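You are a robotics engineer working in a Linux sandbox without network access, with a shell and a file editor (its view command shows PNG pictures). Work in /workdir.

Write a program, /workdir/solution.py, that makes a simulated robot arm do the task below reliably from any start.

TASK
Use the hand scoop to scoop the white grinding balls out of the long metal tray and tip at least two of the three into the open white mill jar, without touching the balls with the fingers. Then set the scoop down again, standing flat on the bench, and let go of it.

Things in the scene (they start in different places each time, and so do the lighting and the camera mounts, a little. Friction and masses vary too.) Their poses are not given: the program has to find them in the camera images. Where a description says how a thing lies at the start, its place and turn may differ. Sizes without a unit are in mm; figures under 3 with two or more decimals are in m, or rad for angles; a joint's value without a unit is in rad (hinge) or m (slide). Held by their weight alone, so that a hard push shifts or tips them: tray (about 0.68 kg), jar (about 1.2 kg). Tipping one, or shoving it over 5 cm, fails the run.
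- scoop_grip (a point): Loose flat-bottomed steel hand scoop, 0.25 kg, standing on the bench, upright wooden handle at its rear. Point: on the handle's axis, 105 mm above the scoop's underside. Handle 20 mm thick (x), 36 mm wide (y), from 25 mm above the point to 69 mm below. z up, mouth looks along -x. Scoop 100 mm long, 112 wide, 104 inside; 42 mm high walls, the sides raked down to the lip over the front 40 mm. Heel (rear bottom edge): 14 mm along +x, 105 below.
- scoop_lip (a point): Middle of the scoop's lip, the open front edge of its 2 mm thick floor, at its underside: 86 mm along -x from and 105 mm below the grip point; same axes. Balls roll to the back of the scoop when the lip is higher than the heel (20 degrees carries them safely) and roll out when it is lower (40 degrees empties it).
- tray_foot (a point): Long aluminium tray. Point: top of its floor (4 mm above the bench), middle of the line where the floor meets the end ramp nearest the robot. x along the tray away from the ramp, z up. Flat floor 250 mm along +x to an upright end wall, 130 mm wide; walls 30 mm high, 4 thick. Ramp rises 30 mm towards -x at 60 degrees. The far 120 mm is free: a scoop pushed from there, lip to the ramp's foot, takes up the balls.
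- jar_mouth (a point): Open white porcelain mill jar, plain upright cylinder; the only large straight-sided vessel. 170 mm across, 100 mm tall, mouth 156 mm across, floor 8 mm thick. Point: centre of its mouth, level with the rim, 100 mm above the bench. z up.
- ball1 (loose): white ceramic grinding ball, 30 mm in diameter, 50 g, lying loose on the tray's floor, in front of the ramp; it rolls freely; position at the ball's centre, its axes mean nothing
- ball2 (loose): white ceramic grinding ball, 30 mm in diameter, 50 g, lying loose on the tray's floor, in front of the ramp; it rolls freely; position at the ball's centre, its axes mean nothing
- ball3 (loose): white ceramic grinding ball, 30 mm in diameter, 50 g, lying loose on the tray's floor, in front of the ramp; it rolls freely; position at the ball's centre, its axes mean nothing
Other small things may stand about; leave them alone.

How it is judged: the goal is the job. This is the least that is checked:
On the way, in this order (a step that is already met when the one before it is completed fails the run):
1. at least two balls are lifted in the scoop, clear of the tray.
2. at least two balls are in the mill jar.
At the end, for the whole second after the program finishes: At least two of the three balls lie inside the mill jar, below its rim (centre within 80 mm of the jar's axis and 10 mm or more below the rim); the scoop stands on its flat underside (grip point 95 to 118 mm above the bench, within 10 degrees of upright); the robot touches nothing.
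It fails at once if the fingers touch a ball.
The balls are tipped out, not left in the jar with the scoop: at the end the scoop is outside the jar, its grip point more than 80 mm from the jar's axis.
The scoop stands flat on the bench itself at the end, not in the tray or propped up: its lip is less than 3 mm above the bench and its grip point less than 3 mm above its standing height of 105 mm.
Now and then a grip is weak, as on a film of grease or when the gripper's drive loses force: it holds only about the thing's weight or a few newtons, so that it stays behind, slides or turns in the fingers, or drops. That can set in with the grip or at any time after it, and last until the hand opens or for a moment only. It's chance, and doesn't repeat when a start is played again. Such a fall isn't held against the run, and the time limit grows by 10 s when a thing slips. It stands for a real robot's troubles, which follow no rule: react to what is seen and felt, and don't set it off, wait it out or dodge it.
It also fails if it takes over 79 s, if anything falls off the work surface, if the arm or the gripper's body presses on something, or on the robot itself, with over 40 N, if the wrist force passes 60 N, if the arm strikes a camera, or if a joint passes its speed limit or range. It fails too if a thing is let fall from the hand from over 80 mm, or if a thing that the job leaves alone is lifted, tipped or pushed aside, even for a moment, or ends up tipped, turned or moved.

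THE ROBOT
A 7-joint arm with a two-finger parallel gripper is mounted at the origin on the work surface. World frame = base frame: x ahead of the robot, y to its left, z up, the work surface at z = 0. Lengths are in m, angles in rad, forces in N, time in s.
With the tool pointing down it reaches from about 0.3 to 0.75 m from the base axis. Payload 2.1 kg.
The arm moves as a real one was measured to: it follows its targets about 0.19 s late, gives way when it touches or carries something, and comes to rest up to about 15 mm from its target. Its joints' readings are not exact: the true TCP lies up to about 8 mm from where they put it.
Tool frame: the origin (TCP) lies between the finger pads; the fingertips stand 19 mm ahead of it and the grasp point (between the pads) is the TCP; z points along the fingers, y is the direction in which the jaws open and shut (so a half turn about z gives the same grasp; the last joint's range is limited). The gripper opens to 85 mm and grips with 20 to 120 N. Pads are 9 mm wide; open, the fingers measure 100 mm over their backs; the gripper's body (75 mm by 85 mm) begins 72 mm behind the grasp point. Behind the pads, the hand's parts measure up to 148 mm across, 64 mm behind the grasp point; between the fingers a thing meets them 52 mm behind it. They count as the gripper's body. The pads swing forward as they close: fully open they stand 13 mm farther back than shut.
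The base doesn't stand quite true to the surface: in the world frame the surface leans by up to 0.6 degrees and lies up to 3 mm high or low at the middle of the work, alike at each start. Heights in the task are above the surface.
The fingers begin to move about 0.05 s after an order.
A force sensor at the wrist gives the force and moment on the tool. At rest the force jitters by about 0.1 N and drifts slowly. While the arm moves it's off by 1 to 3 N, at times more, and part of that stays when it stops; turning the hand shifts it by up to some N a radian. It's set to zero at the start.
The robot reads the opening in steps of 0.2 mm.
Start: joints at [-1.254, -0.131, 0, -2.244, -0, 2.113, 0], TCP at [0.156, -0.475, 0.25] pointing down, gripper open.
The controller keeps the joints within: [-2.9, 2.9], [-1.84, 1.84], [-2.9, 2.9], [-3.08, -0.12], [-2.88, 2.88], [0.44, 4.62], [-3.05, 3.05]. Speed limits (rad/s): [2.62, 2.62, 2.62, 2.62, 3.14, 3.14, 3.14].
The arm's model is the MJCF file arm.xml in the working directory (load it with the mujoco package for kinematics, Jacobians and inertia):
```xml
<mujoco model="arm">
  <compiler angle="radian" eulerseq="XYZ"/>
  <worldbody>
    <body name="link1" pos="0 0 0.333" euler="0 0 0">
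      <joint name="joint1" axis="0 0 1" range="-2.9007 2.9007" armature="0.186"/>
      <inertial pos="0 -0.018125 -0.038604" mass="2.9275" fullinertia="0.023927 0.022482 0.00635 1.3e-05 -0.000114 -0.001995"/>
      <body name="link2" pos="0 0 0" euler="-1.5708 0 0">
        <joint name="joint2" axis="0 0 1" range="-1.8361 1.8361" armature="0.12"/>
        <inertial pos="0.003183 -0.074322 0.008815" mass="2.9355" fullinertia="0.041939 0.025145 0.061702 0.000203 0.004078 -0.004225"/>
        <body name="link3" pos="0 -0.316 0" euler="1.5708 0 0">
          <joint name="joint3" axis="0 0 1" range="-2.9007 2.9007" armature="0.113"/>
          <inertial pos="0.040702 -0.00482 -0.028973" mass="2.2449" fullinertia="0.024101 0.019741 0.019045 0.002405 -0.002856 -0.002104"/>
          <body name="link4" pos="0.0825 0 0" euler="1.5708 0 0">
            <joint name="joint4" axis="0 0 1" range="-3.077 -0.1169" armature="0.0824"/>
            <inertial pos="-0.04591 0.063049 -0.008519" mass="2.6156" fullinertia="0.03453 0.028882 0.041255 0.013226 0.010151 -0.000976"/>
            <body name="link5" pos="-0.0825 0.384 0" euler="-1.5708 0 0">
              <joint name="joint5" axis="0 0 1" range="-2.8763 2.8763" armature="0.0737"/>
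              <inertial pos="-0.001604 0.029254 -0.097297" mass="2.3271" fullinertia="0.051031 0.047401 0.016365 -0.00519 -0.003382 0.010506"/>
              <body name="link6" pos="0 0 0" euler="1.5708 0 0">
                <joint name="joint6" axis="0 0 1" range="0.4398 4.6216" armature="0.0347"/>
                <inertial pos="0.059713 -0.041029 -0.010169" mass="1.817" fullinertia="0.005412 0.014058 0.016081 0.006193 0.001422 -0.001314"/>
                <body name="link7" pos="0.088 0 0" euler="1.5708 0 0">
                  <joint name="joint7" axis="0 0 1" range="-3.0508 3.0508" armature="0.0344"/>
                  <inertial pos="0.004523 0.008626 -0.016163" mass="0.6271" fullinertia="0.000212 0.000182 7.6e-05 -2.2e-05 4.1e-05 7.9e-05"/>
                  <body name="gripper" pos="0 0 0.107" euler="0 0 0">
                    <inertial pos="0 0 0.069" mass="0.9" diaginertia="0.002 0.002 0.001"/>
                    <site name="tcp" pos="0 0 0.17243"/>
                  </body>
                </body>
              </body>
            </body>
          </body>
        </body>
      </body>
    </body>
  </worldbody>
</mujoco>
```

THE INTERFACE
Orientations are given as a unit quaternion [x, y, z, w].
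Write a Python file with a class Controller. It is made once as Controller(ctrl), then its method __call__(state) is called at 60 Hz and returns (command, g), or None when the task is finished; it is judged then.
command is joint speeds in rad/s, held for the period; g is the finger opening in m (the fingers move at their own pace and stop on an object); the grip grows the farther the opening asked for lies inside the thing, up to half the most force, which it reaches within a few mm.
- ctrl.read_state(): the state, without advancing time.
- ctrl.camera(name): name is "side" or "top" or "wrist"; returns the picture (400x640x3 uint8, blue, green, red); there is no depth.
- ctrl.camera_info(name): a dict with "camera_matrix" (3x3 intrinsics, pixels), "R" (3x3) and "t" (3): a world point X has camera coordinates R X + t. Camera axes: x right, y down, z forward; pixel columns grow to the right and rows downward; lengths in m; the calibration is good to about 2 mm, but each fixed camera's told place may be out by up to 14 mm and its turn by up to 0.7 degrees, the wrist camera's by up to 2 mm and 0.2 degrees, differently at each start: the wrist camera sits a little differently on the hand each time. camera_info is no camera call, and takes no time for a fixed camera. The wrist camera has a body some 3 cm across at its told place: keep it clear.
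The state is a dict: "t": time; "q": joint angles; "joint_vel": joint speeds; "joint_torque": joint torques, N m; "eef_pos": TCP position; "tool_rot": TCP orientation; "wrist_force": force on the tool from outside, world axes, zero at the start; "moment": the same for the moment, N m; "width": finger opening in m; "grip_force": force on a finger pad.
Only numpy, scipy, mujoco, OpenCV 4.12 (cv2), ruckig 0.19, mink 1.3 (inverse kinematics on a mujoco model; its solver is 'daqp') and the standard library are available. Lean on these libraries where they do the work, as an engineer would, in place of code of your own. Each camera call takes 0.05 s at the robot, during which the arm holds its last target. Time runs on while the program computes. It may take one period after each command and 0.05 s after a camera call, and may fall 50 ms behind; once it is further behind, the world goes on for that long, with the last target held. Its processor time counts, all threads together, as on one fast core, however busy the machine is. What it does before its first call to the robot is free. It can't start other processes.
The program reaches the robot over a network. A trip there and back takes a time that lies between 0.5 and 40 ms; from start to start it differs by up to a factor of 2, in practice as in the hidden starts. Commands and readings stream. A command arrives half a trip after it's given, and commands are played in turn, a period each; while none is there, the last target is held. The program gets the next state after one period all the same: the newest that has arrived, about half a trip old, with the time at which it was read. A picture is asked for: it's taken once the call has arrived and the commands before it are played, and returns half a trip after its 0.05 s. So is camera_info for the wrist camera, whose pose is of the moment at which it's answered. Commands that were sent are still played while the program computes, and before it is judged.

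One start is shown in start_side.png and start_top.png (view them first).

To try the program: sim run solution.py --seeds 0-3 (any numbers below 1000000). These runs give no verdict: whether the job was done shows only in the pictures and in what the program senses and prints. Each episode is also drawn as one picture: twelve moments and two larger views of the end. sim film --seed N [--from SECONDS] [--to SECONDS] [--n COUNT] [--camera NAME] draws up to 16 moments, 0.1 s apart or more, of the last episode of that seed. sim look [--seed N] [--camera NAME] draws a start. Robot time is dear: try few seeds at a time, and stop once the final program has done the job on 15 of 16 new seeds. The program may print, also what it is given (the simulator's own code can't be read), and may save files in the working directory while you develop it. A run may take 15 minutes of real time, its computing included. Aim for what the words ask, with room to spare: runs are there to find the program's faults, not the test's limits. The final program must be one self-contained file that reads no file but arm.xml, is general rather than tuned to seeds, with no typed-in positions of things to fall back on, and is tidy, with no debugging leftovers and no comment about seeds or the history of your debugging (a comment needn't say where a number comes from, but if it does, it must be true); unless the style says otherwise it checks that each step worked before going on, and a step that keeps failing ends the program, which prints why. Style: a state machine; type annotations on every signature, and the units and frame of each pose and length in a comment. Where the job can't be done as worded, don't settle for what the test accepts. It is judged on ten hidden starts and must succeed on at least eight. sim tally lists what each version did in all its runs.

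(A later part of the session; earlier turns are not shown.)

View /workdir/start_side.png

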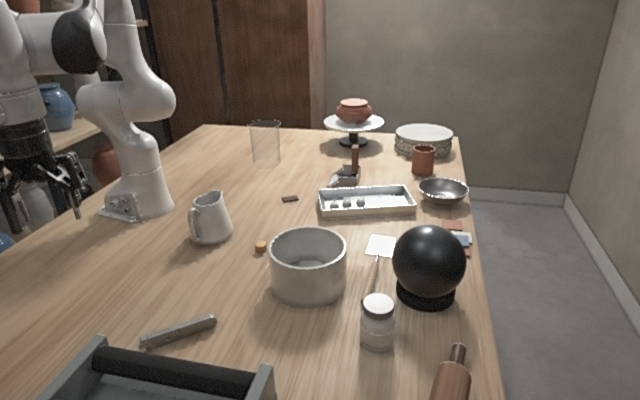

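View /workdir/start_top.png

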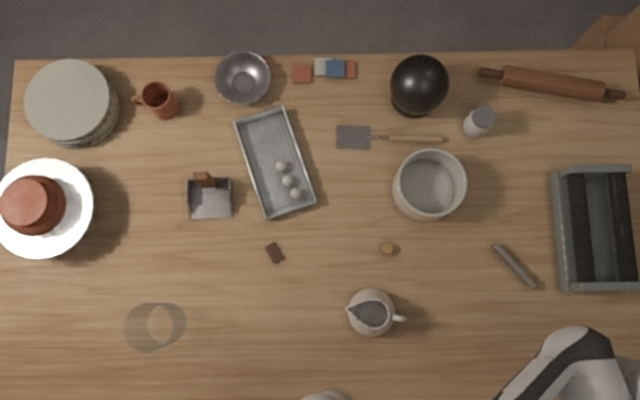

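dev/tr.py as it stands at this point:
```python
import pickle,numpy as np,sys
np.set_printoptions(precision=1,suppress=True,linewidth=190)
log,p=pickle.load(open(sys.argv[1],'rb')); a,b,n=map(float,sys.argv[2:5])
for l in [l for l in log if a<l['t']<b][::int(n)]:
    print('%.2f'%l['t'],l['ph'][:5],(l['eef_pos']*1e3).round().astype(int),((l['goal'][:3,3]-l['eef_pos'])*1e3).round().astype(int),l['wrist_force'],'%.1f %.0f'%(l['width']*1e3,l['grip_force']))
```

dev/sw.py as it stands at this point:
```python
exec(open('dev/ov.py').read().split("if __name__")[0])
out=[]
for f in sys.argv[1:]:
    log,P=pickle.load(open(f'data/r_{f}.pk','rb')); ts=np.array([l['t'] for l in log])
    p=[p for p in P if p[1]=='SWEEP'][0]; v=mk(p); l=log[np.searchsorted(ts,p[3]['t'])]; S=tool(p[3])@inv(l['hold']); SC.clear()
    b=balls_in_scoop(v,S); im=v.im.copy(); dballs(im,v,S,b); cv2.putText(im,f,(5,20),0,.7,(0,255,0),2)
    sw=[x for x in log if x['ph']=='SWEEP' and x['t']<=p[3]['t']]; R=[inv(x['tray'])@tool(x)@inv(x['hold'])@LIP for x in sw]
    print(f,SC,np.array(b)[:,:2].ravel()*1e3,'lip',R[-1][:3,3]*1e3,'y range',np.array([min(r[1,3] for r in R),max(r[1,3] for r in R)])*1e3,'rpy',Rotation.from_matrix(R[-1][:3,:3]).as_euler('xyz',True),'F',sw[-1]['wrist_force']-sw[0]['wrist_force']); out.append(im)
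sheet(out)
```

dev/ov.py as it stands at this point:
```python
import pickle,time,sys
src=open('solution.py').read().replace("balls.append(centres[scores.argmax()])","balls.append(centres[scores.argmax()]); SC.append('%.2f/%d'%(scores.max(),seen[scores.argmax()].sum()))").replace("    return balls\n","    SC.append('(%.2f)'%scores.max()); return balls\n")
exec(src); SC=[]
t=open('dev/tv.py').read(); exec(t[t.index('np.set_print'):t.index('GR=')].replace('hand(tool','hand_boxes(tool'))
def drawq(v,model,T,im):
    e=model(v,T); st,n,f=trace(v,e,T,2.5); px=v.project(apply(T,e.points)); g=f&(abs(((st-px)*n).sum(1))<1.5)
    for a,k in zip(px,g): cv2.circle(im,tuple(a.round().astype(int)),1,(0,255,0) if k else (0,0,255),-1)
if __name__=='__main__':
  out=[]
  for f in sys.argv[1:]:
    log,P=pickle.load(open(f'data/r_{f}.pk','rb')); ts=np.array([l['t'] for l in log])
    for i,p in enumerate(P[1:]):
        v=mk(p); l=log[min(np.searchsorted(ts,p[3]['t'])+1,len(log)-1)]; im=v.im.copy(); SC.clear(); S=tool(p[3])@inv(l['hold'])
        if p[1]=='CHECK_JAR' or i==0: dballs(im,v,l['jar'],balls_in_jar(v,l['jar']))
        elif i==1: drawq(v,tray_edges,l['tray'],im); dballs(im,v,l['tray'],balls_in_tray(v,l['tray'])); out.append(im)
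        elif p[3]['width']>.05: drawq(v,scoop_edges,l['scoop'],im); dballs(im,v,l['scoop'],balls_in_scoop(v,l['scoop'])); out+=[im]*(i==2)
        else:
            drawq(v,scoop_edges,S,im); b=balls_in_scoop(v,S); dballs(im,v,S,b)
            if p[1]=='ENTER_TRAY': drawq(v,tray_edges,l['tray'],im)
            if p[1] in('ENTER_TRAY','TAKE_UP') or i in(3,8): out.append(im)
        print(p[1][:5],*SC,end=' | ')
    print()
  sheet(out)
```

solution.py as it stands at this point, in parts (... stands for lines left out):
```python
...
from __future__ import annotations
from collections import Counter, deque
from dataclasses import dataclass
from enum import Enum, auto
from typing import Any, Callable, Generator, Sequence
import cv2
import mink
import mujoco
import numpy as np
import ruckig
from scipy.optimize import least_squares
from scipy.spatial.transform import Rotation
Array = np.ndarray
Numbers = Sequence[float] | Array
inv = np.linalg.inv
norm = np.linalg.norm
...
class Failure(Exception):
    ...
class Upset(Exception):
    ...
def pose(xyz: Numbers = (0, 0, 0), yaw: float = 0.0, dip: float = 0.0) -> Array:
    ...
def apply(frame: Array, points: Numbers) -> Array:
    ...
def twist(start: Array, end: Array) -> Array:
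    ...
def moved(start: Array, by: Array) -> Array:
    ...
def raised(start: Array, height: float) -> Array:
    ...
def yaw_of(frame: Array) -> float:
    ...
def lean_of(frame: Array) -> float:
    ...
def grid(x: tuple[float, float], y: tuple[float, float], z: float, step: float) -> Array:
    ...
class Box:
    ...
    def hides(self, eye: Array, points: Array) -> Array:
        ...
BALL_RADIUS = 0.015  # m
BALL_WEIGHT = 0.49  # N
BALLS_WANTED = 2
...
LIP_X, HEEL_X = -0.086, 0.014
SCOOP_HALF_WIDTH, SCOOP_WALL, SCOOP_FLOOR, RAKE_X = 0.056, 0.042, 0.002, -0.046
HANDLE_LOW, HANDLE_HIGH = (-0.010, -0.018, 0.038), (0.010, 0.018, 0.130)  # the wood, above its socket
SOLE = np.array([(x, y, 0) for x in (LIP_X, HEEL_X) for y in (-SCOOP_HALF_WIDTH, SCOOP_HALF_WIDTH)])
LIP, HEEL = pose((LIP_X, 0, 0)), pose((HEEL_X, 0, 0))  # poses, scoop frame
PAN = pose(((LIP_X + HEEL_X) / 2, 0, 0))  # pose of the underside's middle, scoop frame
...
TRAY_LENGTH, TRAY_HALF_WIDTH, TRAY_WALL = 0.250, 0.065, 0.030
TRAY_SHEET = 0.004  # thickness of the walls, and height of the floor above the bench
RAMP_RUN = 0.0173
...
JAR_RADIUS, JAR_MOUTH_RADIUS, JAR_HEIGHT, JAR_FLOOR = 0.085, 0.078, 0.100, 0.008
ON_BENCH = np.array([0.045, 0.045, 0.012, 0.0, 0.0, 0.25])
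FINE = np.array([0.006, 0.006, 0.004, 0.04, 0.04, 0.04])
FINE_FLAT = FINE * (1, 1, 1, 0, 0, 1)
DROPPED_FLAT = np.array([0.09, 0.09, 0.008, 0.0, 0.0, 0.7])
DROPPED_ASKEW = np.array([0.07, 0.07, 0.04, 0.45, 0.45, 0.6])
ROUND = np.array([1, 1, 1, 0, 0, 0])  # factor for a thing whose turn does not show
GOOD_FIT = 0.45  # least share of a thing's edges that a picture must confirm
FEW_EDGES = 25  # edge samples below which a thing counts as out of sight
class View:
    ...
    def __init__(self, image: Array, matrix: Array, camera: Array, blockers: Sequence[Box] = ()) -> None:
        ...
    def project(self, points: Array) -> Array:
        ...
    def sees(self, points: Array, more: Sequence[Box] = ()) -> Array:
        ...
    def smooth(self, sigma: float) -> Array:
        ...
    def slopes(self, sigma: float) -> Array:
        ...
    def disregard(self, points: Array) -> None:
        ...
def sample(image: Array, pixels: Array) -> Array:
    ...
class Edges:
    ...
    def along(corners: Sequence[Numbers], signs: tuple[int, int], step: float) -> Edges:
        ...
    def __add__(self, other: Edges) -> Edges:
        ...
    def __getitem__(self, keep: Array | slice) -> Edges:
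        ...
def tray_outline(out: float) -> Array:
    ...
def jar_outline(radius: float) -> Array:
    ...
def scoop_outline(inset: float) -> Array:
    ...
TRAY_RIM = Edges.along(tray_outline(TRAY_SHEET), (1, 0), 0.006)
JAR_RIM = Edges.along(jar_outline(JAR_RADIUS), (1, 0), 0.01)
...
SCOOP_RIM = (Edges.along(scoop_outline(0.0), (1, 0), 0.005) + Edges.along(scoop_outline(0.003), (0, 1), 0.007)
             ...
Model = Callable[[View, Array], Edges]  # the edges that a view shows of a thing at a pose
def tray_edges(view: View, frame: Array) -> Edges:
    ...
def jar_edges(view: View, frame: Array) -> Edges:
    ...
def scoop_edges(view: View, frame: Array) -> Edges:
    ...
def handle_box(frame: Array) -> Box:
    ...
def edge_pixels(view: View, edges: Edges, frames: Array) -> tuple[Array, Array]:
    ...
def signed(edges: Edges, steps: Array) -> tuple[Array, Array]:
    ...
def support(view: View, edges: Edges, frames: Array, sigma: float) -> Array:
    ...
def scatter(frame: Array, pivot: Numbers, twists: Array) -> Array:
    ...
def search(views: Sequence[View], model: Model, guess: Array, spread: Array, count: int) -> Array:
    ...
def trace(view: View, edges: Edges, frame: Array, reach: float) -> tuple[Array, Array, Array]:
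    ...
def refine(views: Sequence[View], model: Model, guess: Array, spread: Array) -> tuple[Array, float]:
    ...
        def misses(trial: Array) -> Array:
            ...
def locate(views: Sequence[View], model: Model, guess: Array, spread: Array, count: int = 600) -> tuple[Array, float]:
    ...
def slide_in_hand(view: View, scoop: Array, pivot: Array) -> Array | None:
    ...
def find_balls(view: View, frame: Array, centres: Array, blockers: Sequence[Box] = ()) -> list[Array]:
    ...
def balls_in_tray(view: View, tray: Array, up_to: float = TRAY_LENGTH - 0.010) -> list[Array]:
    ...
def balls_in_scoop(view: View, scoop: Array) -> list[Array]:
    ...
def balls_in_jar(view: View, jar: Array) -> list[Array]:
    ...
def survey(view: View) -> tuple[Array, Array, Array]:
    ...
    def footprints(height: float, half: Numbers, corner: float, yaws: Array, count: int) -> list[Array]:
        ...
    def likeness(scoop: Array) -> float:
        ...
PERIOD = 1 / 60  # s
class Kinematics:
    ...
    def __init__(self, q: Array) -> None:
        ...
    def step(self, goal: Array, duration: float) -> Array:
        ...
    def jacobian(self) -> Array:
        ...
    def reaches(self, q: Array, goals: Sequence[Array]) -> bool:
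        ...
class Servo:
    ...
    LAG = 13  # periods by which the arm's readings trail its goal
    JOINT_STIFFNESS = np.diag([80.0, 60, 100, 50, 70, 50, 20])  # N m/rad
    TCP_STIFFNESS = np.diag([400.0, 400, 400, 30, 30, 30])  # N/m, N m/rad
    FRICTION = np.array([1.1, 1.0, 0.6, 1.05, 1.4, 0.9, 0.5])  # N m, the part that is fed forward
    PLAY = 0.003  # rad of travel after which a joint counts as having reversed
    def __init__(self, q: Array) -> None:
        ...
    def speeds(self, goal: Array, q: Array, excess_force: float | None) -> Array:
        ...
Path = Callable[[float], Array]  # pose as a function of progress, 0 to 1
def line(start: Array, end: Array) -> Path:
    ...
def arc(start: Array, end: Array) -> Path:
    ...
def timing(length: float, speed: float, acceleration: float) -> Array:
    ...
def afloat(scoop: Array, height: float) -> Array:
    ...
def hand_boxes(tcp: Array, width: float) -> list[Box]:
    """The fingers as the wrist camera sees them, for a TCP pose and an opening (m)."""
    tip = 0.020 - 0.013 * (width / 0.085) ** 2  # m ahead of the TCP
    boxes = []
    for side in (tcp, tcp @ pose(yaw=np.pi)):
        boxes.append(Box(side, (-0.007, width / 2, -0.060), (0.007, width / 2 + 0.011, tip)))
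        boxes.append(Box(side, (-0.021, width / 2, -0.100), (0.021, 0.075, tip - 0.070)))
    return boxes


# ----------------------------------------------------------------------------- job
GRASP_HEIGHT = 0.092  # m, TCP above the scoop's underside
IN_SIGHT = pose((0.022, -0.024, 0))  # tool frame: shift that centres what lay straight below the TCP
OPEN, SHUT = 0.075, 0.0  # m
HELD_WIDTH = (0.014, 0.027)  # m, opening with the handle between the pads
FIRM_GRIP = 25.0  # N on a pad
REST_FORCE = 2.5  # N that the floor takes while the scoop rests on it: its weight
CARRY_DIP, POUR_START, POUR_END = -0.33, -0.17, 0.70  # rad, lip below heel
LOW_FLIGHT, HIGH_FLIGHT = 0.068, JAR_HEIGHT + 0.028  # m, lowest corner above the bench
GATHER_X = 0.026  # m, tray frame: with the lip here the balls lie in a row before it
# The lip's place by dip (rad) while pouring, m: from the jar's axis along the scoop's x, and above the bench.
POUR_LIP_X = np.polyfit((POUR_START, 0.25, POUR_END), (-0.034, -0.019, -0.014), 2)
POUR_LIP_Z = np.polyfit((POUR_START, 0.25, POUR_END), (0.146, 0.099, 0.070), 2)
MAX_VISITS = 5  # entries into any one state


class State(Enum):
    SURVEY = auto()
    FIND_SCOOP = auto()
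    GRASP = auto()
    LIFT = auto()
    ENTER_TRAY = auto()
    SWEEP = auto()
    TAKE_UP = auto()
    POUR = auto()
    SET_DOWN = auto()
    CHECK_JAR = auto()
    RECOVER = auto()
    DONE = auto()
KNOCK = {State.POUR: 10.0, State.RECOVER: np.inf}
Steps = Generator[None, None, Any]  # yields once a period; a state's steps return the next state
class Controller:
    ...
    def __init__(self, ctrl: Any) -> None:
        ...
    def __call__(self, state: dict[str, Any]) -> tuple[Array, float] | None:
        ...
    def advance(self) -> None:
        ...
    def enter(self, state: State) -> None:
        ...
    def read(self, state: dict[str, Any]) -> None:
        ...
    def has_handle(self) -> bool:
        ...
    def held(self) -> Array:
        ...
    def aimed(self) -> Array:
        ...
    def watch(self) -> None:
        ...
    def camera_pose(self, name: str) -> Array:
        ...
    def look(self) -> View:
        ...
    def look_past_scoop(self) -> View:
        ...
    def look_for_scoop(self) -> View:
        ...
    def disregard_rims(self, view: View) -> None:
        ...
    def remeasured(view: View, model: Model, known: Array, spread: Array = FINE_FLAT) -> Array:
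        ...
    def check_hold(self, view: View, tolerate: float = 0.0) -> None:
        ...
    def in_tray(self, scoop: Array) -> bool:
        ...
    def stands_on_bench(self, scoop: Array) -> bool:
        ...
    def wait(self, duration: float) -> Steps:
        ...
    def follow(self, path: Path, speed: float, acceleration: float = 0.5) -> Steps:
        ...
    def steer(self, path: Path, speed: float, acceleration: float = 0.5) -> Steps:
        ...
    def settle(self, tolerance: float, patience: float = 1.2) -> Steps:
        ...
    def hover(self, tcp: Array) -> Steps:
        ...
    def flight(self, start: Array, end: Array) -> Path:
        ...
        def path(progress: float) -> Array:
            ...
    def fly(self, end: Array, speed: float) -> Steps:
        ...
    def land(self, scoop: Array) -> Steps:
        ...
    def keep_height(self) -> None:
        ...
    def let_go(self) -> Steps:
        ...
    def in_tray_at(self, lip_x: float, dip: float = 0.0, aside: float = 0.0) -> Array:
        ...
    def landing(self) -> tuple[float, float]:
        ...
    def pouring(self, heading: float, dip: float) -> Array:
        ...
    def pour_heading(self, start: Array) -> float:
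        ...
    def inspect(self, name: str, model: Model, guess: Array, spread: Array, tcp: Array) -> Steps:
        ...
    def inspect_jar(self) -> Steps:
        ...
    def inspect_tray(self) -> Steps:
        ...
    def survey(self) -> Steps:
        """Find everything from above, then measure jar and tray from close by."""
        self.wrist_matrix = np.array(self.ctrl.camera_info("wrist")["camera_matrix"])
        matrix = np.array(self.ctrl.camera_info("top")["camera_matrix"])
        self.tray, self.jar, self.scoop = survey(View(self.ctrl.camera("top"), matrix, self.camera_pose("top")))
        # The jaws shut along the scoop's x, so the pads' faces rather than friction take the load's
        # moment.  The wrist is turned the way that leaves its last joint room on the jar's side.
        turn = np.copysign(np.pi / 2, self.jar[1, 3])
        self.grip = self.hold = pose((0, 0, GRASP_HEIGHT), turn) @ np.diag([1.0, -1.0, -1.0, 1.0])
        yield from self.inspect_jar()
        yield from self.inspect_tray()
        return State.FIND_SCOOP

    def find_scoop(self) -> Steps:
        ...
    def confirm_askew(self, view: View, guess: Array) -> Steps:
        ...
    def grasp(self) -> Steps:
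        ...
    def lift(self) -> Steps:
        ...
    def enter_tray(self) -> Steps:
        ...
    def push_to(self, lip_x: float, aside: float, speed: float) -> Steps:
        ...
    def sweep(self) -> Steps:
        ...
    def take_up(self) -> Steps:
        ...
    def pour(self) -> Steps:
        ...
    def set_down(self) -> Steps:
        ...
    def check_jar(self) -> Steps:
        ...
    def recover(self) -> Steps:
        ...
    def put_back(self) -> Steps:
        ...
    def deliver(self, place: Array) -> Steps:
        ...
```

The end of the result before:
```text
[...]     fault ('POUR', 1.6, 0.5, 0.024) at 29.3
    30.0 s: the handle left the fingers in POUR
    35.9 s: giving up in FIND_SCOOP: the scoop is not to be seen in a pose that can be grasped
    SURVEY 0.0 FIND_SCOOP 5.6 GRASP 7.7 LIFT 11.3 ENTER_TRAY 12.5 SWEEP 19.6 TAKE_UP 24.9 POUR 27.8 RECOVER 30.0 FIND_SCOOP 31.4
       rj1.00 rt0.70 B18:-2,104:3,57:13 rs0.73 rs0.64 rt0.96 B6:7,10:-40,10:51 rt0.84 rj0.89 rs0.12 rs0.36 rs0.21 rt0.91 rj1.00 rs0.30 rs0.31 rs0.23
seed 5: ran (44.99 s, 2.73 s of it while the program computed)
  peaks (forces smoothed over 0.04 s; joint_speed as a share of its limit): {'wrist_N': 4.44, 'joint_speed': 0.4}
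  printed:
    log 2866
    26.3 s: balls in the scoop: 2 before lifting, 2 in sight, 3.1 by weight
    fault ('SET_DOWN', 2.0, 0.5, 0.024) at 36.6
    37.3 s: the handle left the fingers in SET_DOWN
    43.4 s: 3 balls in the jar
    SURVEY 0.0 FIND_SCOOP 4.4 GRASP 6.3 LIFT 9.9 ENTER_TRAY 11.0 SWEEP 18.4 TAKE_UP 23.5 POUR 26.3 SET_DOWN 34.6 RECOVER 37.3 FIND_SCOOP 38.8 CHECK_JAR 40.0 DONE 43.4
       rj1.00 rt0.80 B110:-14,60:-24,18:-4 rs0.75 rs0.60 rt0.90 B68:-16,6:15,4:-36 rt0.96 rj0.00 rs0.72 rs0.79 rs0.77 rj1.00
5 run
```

```bash
cd /workdir; python3 - <<'E'
import cv2,numpy as np,pickle
out=[]
for f,tags,t0,n in (('1530',('FIND_SCOOP',),20,2),('25938',('FIND_SCOOP','SWEEP'),20,3),('2866',('FIND_SCOOP',),20,1),('15388',('SWEEP','POUR','SET_DOWN'),20,6)):
    log,p=pickle.load(open(f'data/r_{f}.pk','rb'))
    for x in [x for x in p if x[1] in tags and x[3]['t']>t0][:n]:
        im=x[2]['image'].copy(); cv2.putText(im,f"{f} {x[1]} {x[3]['t']:.1f}",(5,20),0,.7,(0,255,0),2); out.append(im)
cv2.imwrite('m.png',np.vstack([np.hstack(out[i:i+3]) for i in range(0,12,3)]))
E
python3 dev/tr.py data/r_15388.pk 30 31.5 6; python3 dev/tr.py data/r_25938.pk 25.9 30 12
```

View /workdir/m.png

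```text
30.02 POUR [ 533 -161  217] [-8 -2 -1] [-0.3 -0.5 -3.9] 18.7 59
30.12 POUR [ 529 -164  215] [-7 -3 -1] [-0.1 -0.2 -3.7] 18.7 59
30.22 POUR [ 525 -166  214] [-7 -4 -2] [-0.4  1.  -4. ] 18.7 59
30.32 POUR [ 522 -168  212] [-7 -5 -1] [ 1.   0.1 -4.1] 19.2 33
30.42 POUR [ 518 -170  212] [-7 -6 -3] [ 0.7  0.1 -1.1] 24.0 0
30.52 POUR [ 514 -174  212] [-8 -6 -5] [-0.1  0.2  0.3] 24.0 0
30.62 POUR [ 511 -177  213] [-8 -7 -7] [-0.7 -0.1 -0.3] 24.0 0
30.72 POUR [ 507 -181  212] [-9 -7 -8] [-1.5 -0.3  0.2] 24.0 0
30.82 POUR [ 502 -186  210] [-8 -7 -7] [-1.4 -1.   1.3] 23.5 1
30.92 POUR [ 496 -191  207] [-6 -5 -6] [-0.6 -1.1 -1.3] 18.4 59
31.02 POUR [ 491 -194  204] [-4 -4 -4] [-0.2 -1.  -1.9] 18.4 59
31.12 POUR [ 486 -197  201] [-1 -3 -1] [ 0.  -0.8 -2.3] 18.4 59
31.22 POUR [ 483 -200  199] [ 1 -1  0] [-0.4 -0.6 -2.8] 18.4 59
31.32 POUR [ 481 -201  198] [3 0 1] [-0.3 -1.1 -2.4] 18.4 59
31.42 POUR [ 481 -202  198] [3 1 2] [-0.5 -0.4 -2.3] 18.4 59
25.91 TAKE_ [562 -69 109] [-2 -1 19] [-0.6  2.7 -4.2] 18.7 59
26.11 TAKE_ [563 -69 122] [-3  0 18] [-0.3  2.7 -3.7] 19.2 33
26.31 RECOV [563 -71 139] [ -3   1 -13] [-1.   2.5  1. ] 24.0 0
26.51 RECOV [561 -71 135] [-4  2 -8] [-1.2  3.   3.6] 24.0 2
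26.71 RECOV [566 -72 133] [-15   2  -4] [-2.4  3.   5.3] 18.0 57
26.91 RECOV [559 -73 134] [-15   3  -4] [-2.6  2.8  5.6] 18.0 58
27.11 RECOV [550 -74 134] [-10   4  -4] [-3.1  2.   4.1] 18.0 58
27.31 RECOV [543 -73 135] [-3  3 -5] [-0.5  1.8  5.1] 17.7 58
27.51 RECOV [540 -73 137] [ 0  3 -6] [0.1 1.7 5.2] 17.7 58
27.71 RECOV [540 -72 135] [0 2 0] [0.8 2.4 9.1] 17.7 59
27.91 RECOV [540 -72 135] [0 2 1] [-1.1  2.1 -0.6] 17.7 59
28.11 RECOV [540 -71 134] [0 1 1] [-1.1  2.  -0.3] 17.7 59
28.31 RECOV [540 -71 134] [0 1 1] [-0.4  2.1  1.7] 17.7 59
28.51 RECOV [540 -71 134] [0 0 1] [-0.2  1.7  2.7] 17.7 59
28.71 RECOV [540 -71 134] [0 0 1] [-0.1  1.9  3.1] 17.7 59
28.91 RECOV [540 -71 134] [0 0 0] [-0.   1.6  4.2] 17.7 59
29.11 RECOV [538 -70 129] [ 2 -1  5] [-1.1  2.6 -0.4] 44.8 0
29.31 RECOV [537 -69 127] [ 3 -1  7] [-1.6  2.2  0.5] 74.1 0
29.51 RECOV [540 -70 130] [0 0 5] [-1.2  2.7 -0.1] 75.0 0
29.71 RECOV [541 -70 133] [-1  0 17] [-0.8  2.5  0. ] 75.0 0
29.91 RECOV [542 -70 145] [-2  0 36] [-1.1  2.  -0.8] 75.0 0
```

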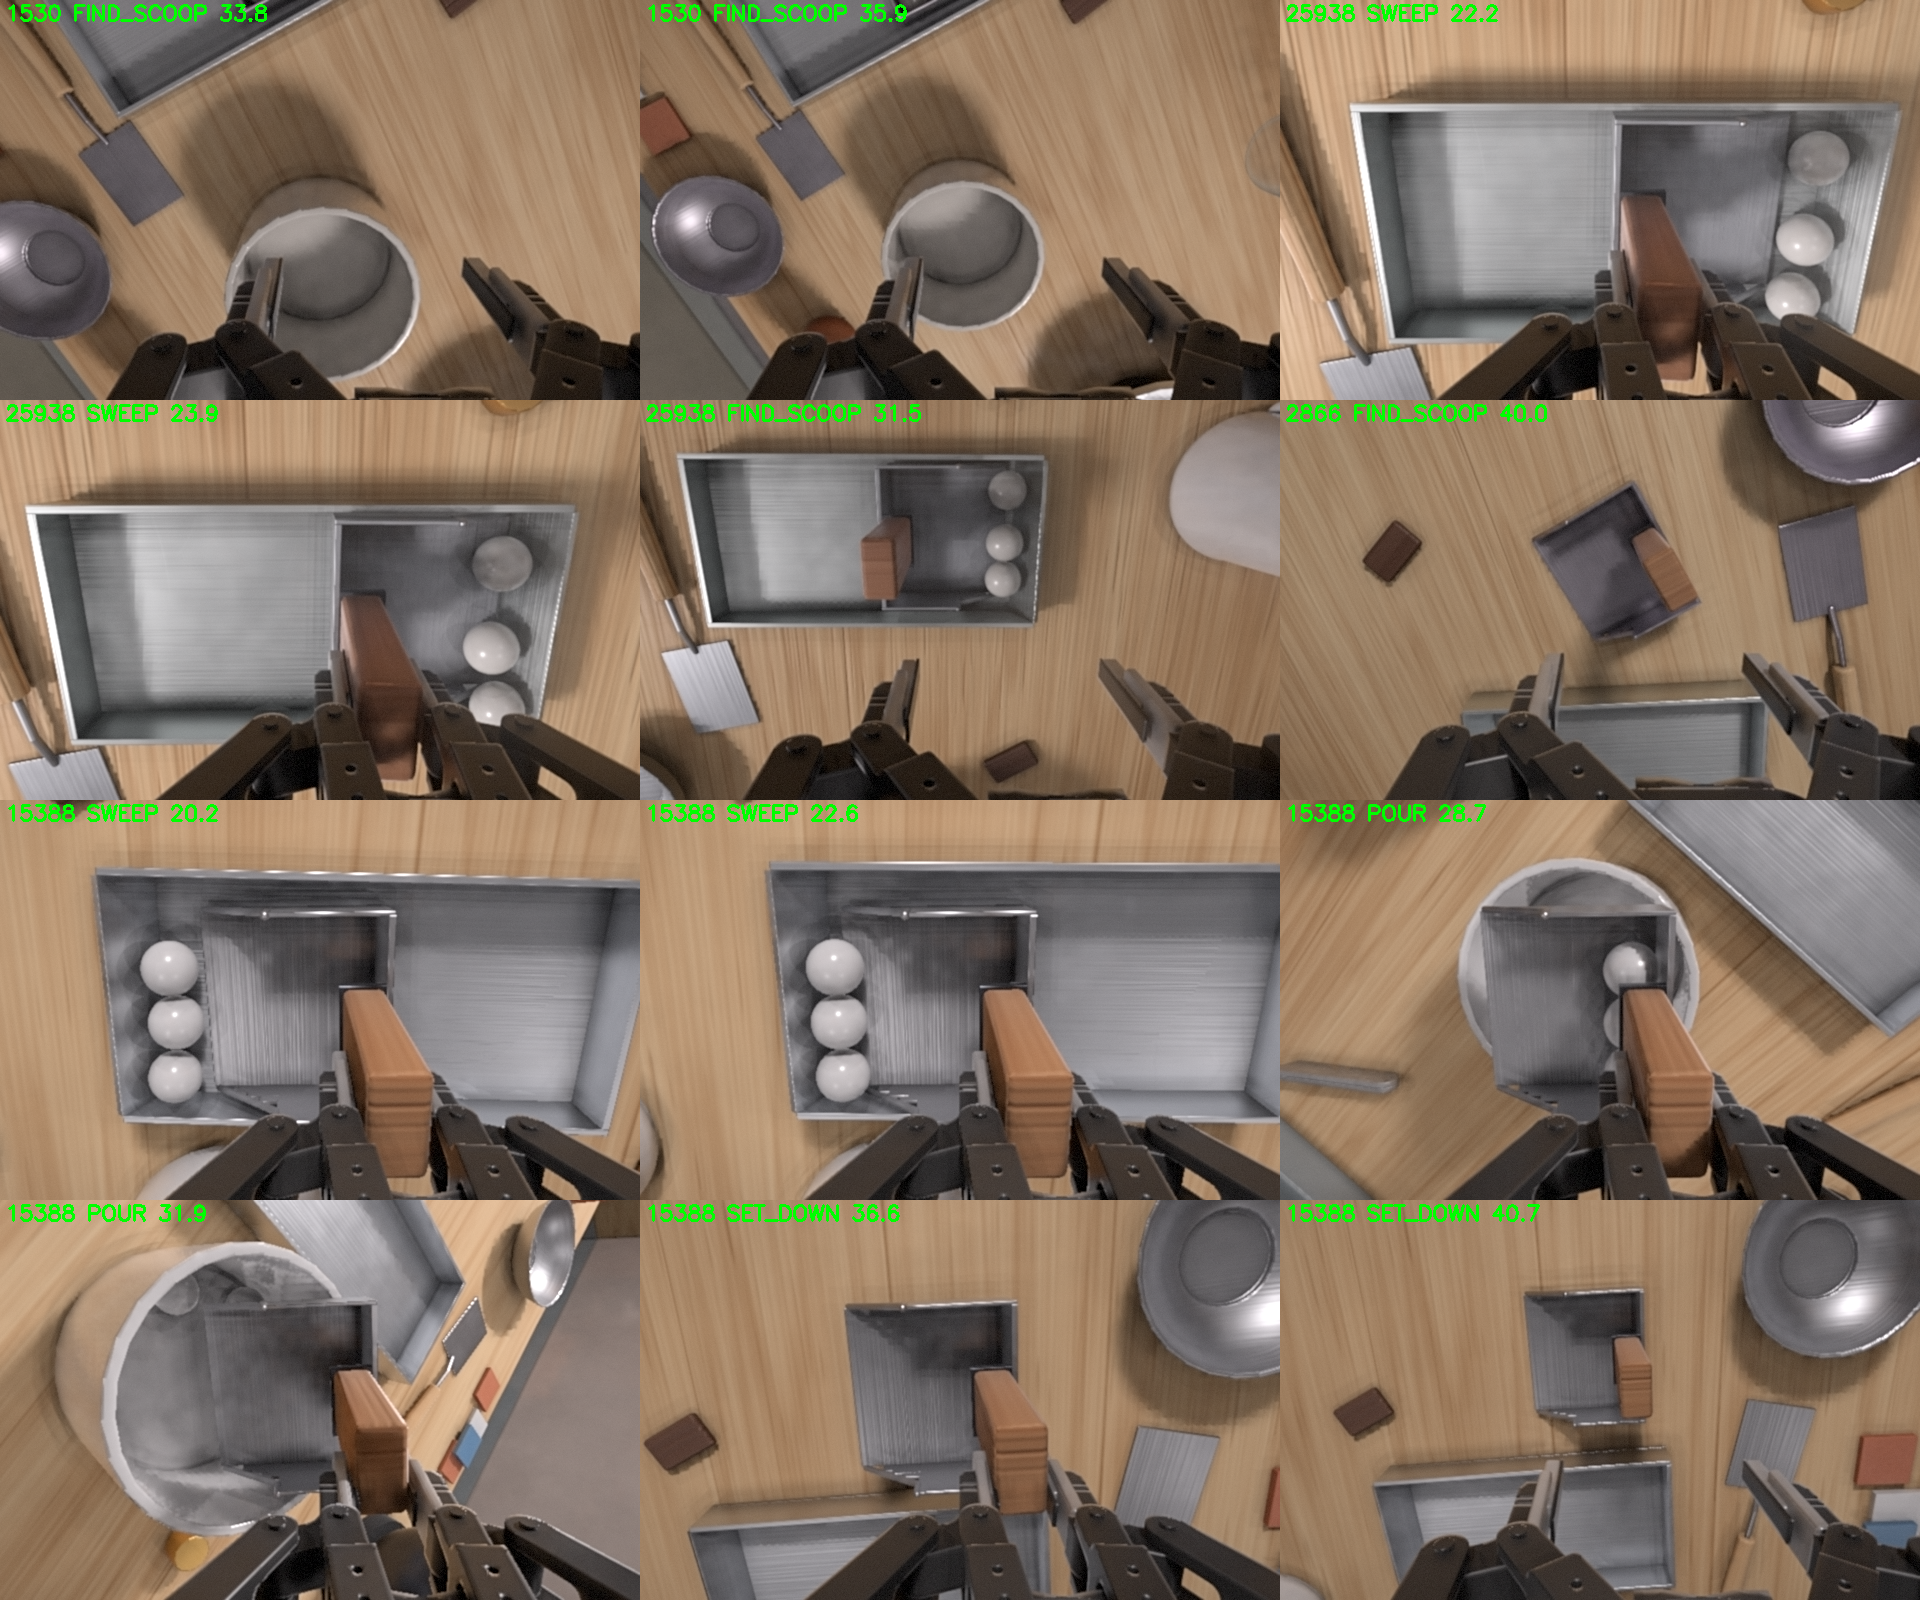

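```bash
cd /workdir; cat > dev/sw2.py <<'E'
exec(open('dev/ov.py').read().split("if __name__")[0])
import glob
out=[]
for f in ('15388','25938','3468','2866','1530','15544','4974','12254','1529'):
    log,P=pickle.load(open(f'data/r_{f}.pk','rb')); ts=np.array([l['t'] for l in log]); print(f,end=' ')
    for k,p in enumerate([p for p in P if p[1]=='SWEEP'][:2]):
        v=mk(p); l=log[np.searchsorted(ts,p[3]['t'])]; S=tool(p[3])@inv(l['hold']); SC.clear()
        v.blockers+=[Box(S,(-.089,-.059,0),(.017,.059,.042)),handle_box(S)]
        tr,q=refine([v],tray_edges,l['tray'],FINE_FLAT*2); print('lip',(inv(l['tray'])@S@LIP)[:3,3]*1e3,'->',(inv(tr)@S@LIP)[:3,3]*1e3,round(q,2),end=' ')
        if k==0:
            v=mk(p); b=find_balls(v,tr,grid((0,.07),(-.056,.057),.015,.0015).reshape(-1,3)); print(SC,np.array(b)[:,:2].ravel()*1e3); im=v.im.copy(); dballs(im,v,tr,b); out.append(im)
    print()
sheet(out)
E
python3 dev/sw2.py
```

View /workdir/m.png

```text
15388 lip [23.8  0.3 -3.4] -> [24.2 -0.9 -6.5] 0.87 ['0.83/32', '0.76/22', '0.75/32', '(0.38)'] [  7.5  22.    6.  -44.    9.   -9.5]
lip [ 2.8 -6.8 -3.8] -> [ 7.6 -8.5 -4.9] 0.54 
25938 lip [23.5  0.1  1.4] -> [22.6 -1.2  0.8] 0.45 ['0.78/32', '0.73/14', '0.70/32', '(0.50)'] [  9.   16.   10.5  53.5   7.5 -33.5]
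lip [1.5 0.1 1.1] -> [ 0.4 -1.8 -0.1] 0.63 
3468 lip [23.2 -0.2 -8.2] -> [21.5  0.2 -4.1] 0.97 ['0.83/32', '0.79/32', '0.76/31', '(0.36)'] [  7.5  37.    7.5  -2.    9.  -35. ]
lip [ 1.8  0.8 -8.5] -> [-1.3  0.2 -8. ] 0.93 
2866 lip [23.4 -0.2 -4.8] -> [26.  -1.4 -3.6] 0.89 ['0.84/32', '0.83/28', '0.56/32', '(0.36)'] [  9.   13.    6.  -38.   69.  -18.5]
lip [ 2.  -1.3 -5.1] -> [ 5.8 -3.2 -5.6] 0.97 
1530 lip [23.3  0.4  2.3] -> [22.1 -4.7  2.2] 0.99 ['0.84/32', '0.82/32', '0.76/18', '(0.43)'] [  9.  -47.    6.    1.    9.   44.5]
lip [2.1 6.1 1.9] -> [0.5 8.2 1.2] 0.51 
15544 lip [23.1 -0.4  3. ] -> [22.1 -4.3  4.4] 0.76 ['0.86/32', '0.83/32', '0.74/14', '(0.54)'] [  9.  -33.5   4.5  11.5   7.5  49. ]
lip [1.5 6.2 2.8] -> [0.4 2.2 3.6] 0.77 
4974 lip [24.6  0.7 -4.3] -> [22.3  0.8 -0.9] 0.96 ['0.85/32', '0.81/32', '0.79/20', '(0.36)'] [  9.   47.5   6.    7.    7.5 -45.5]
lip [ 0.7  2.9 -4.5] -> [-2.7  1.9 -3.8] 0.91 
12254 lip [22.8  0.1  1. ] -> [22.2 -1.9  0. ] 0.67 ['0.79/20', '0.70/32', '0.70/32', '(0.43)'] [ 10.5  41.5   7.5 -12.5   7.5 -44. ]
lip [2.  0.1 0.5] -> [ 1.2  1.8 -0.9] 0.51 
1529 lip [21.9 -0.1 -0.2] -> [21.  -2.1 -1.9] 0.99 ['0.83/21', '0.82/32', '0.80/32', '(0.40)'] [  9.  -45.5  10.5  46.    9.    4. ]
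lip [ 2.3  2.1 -0.9] -> [ 2.4 -0.5 -0.8] 0.97
```

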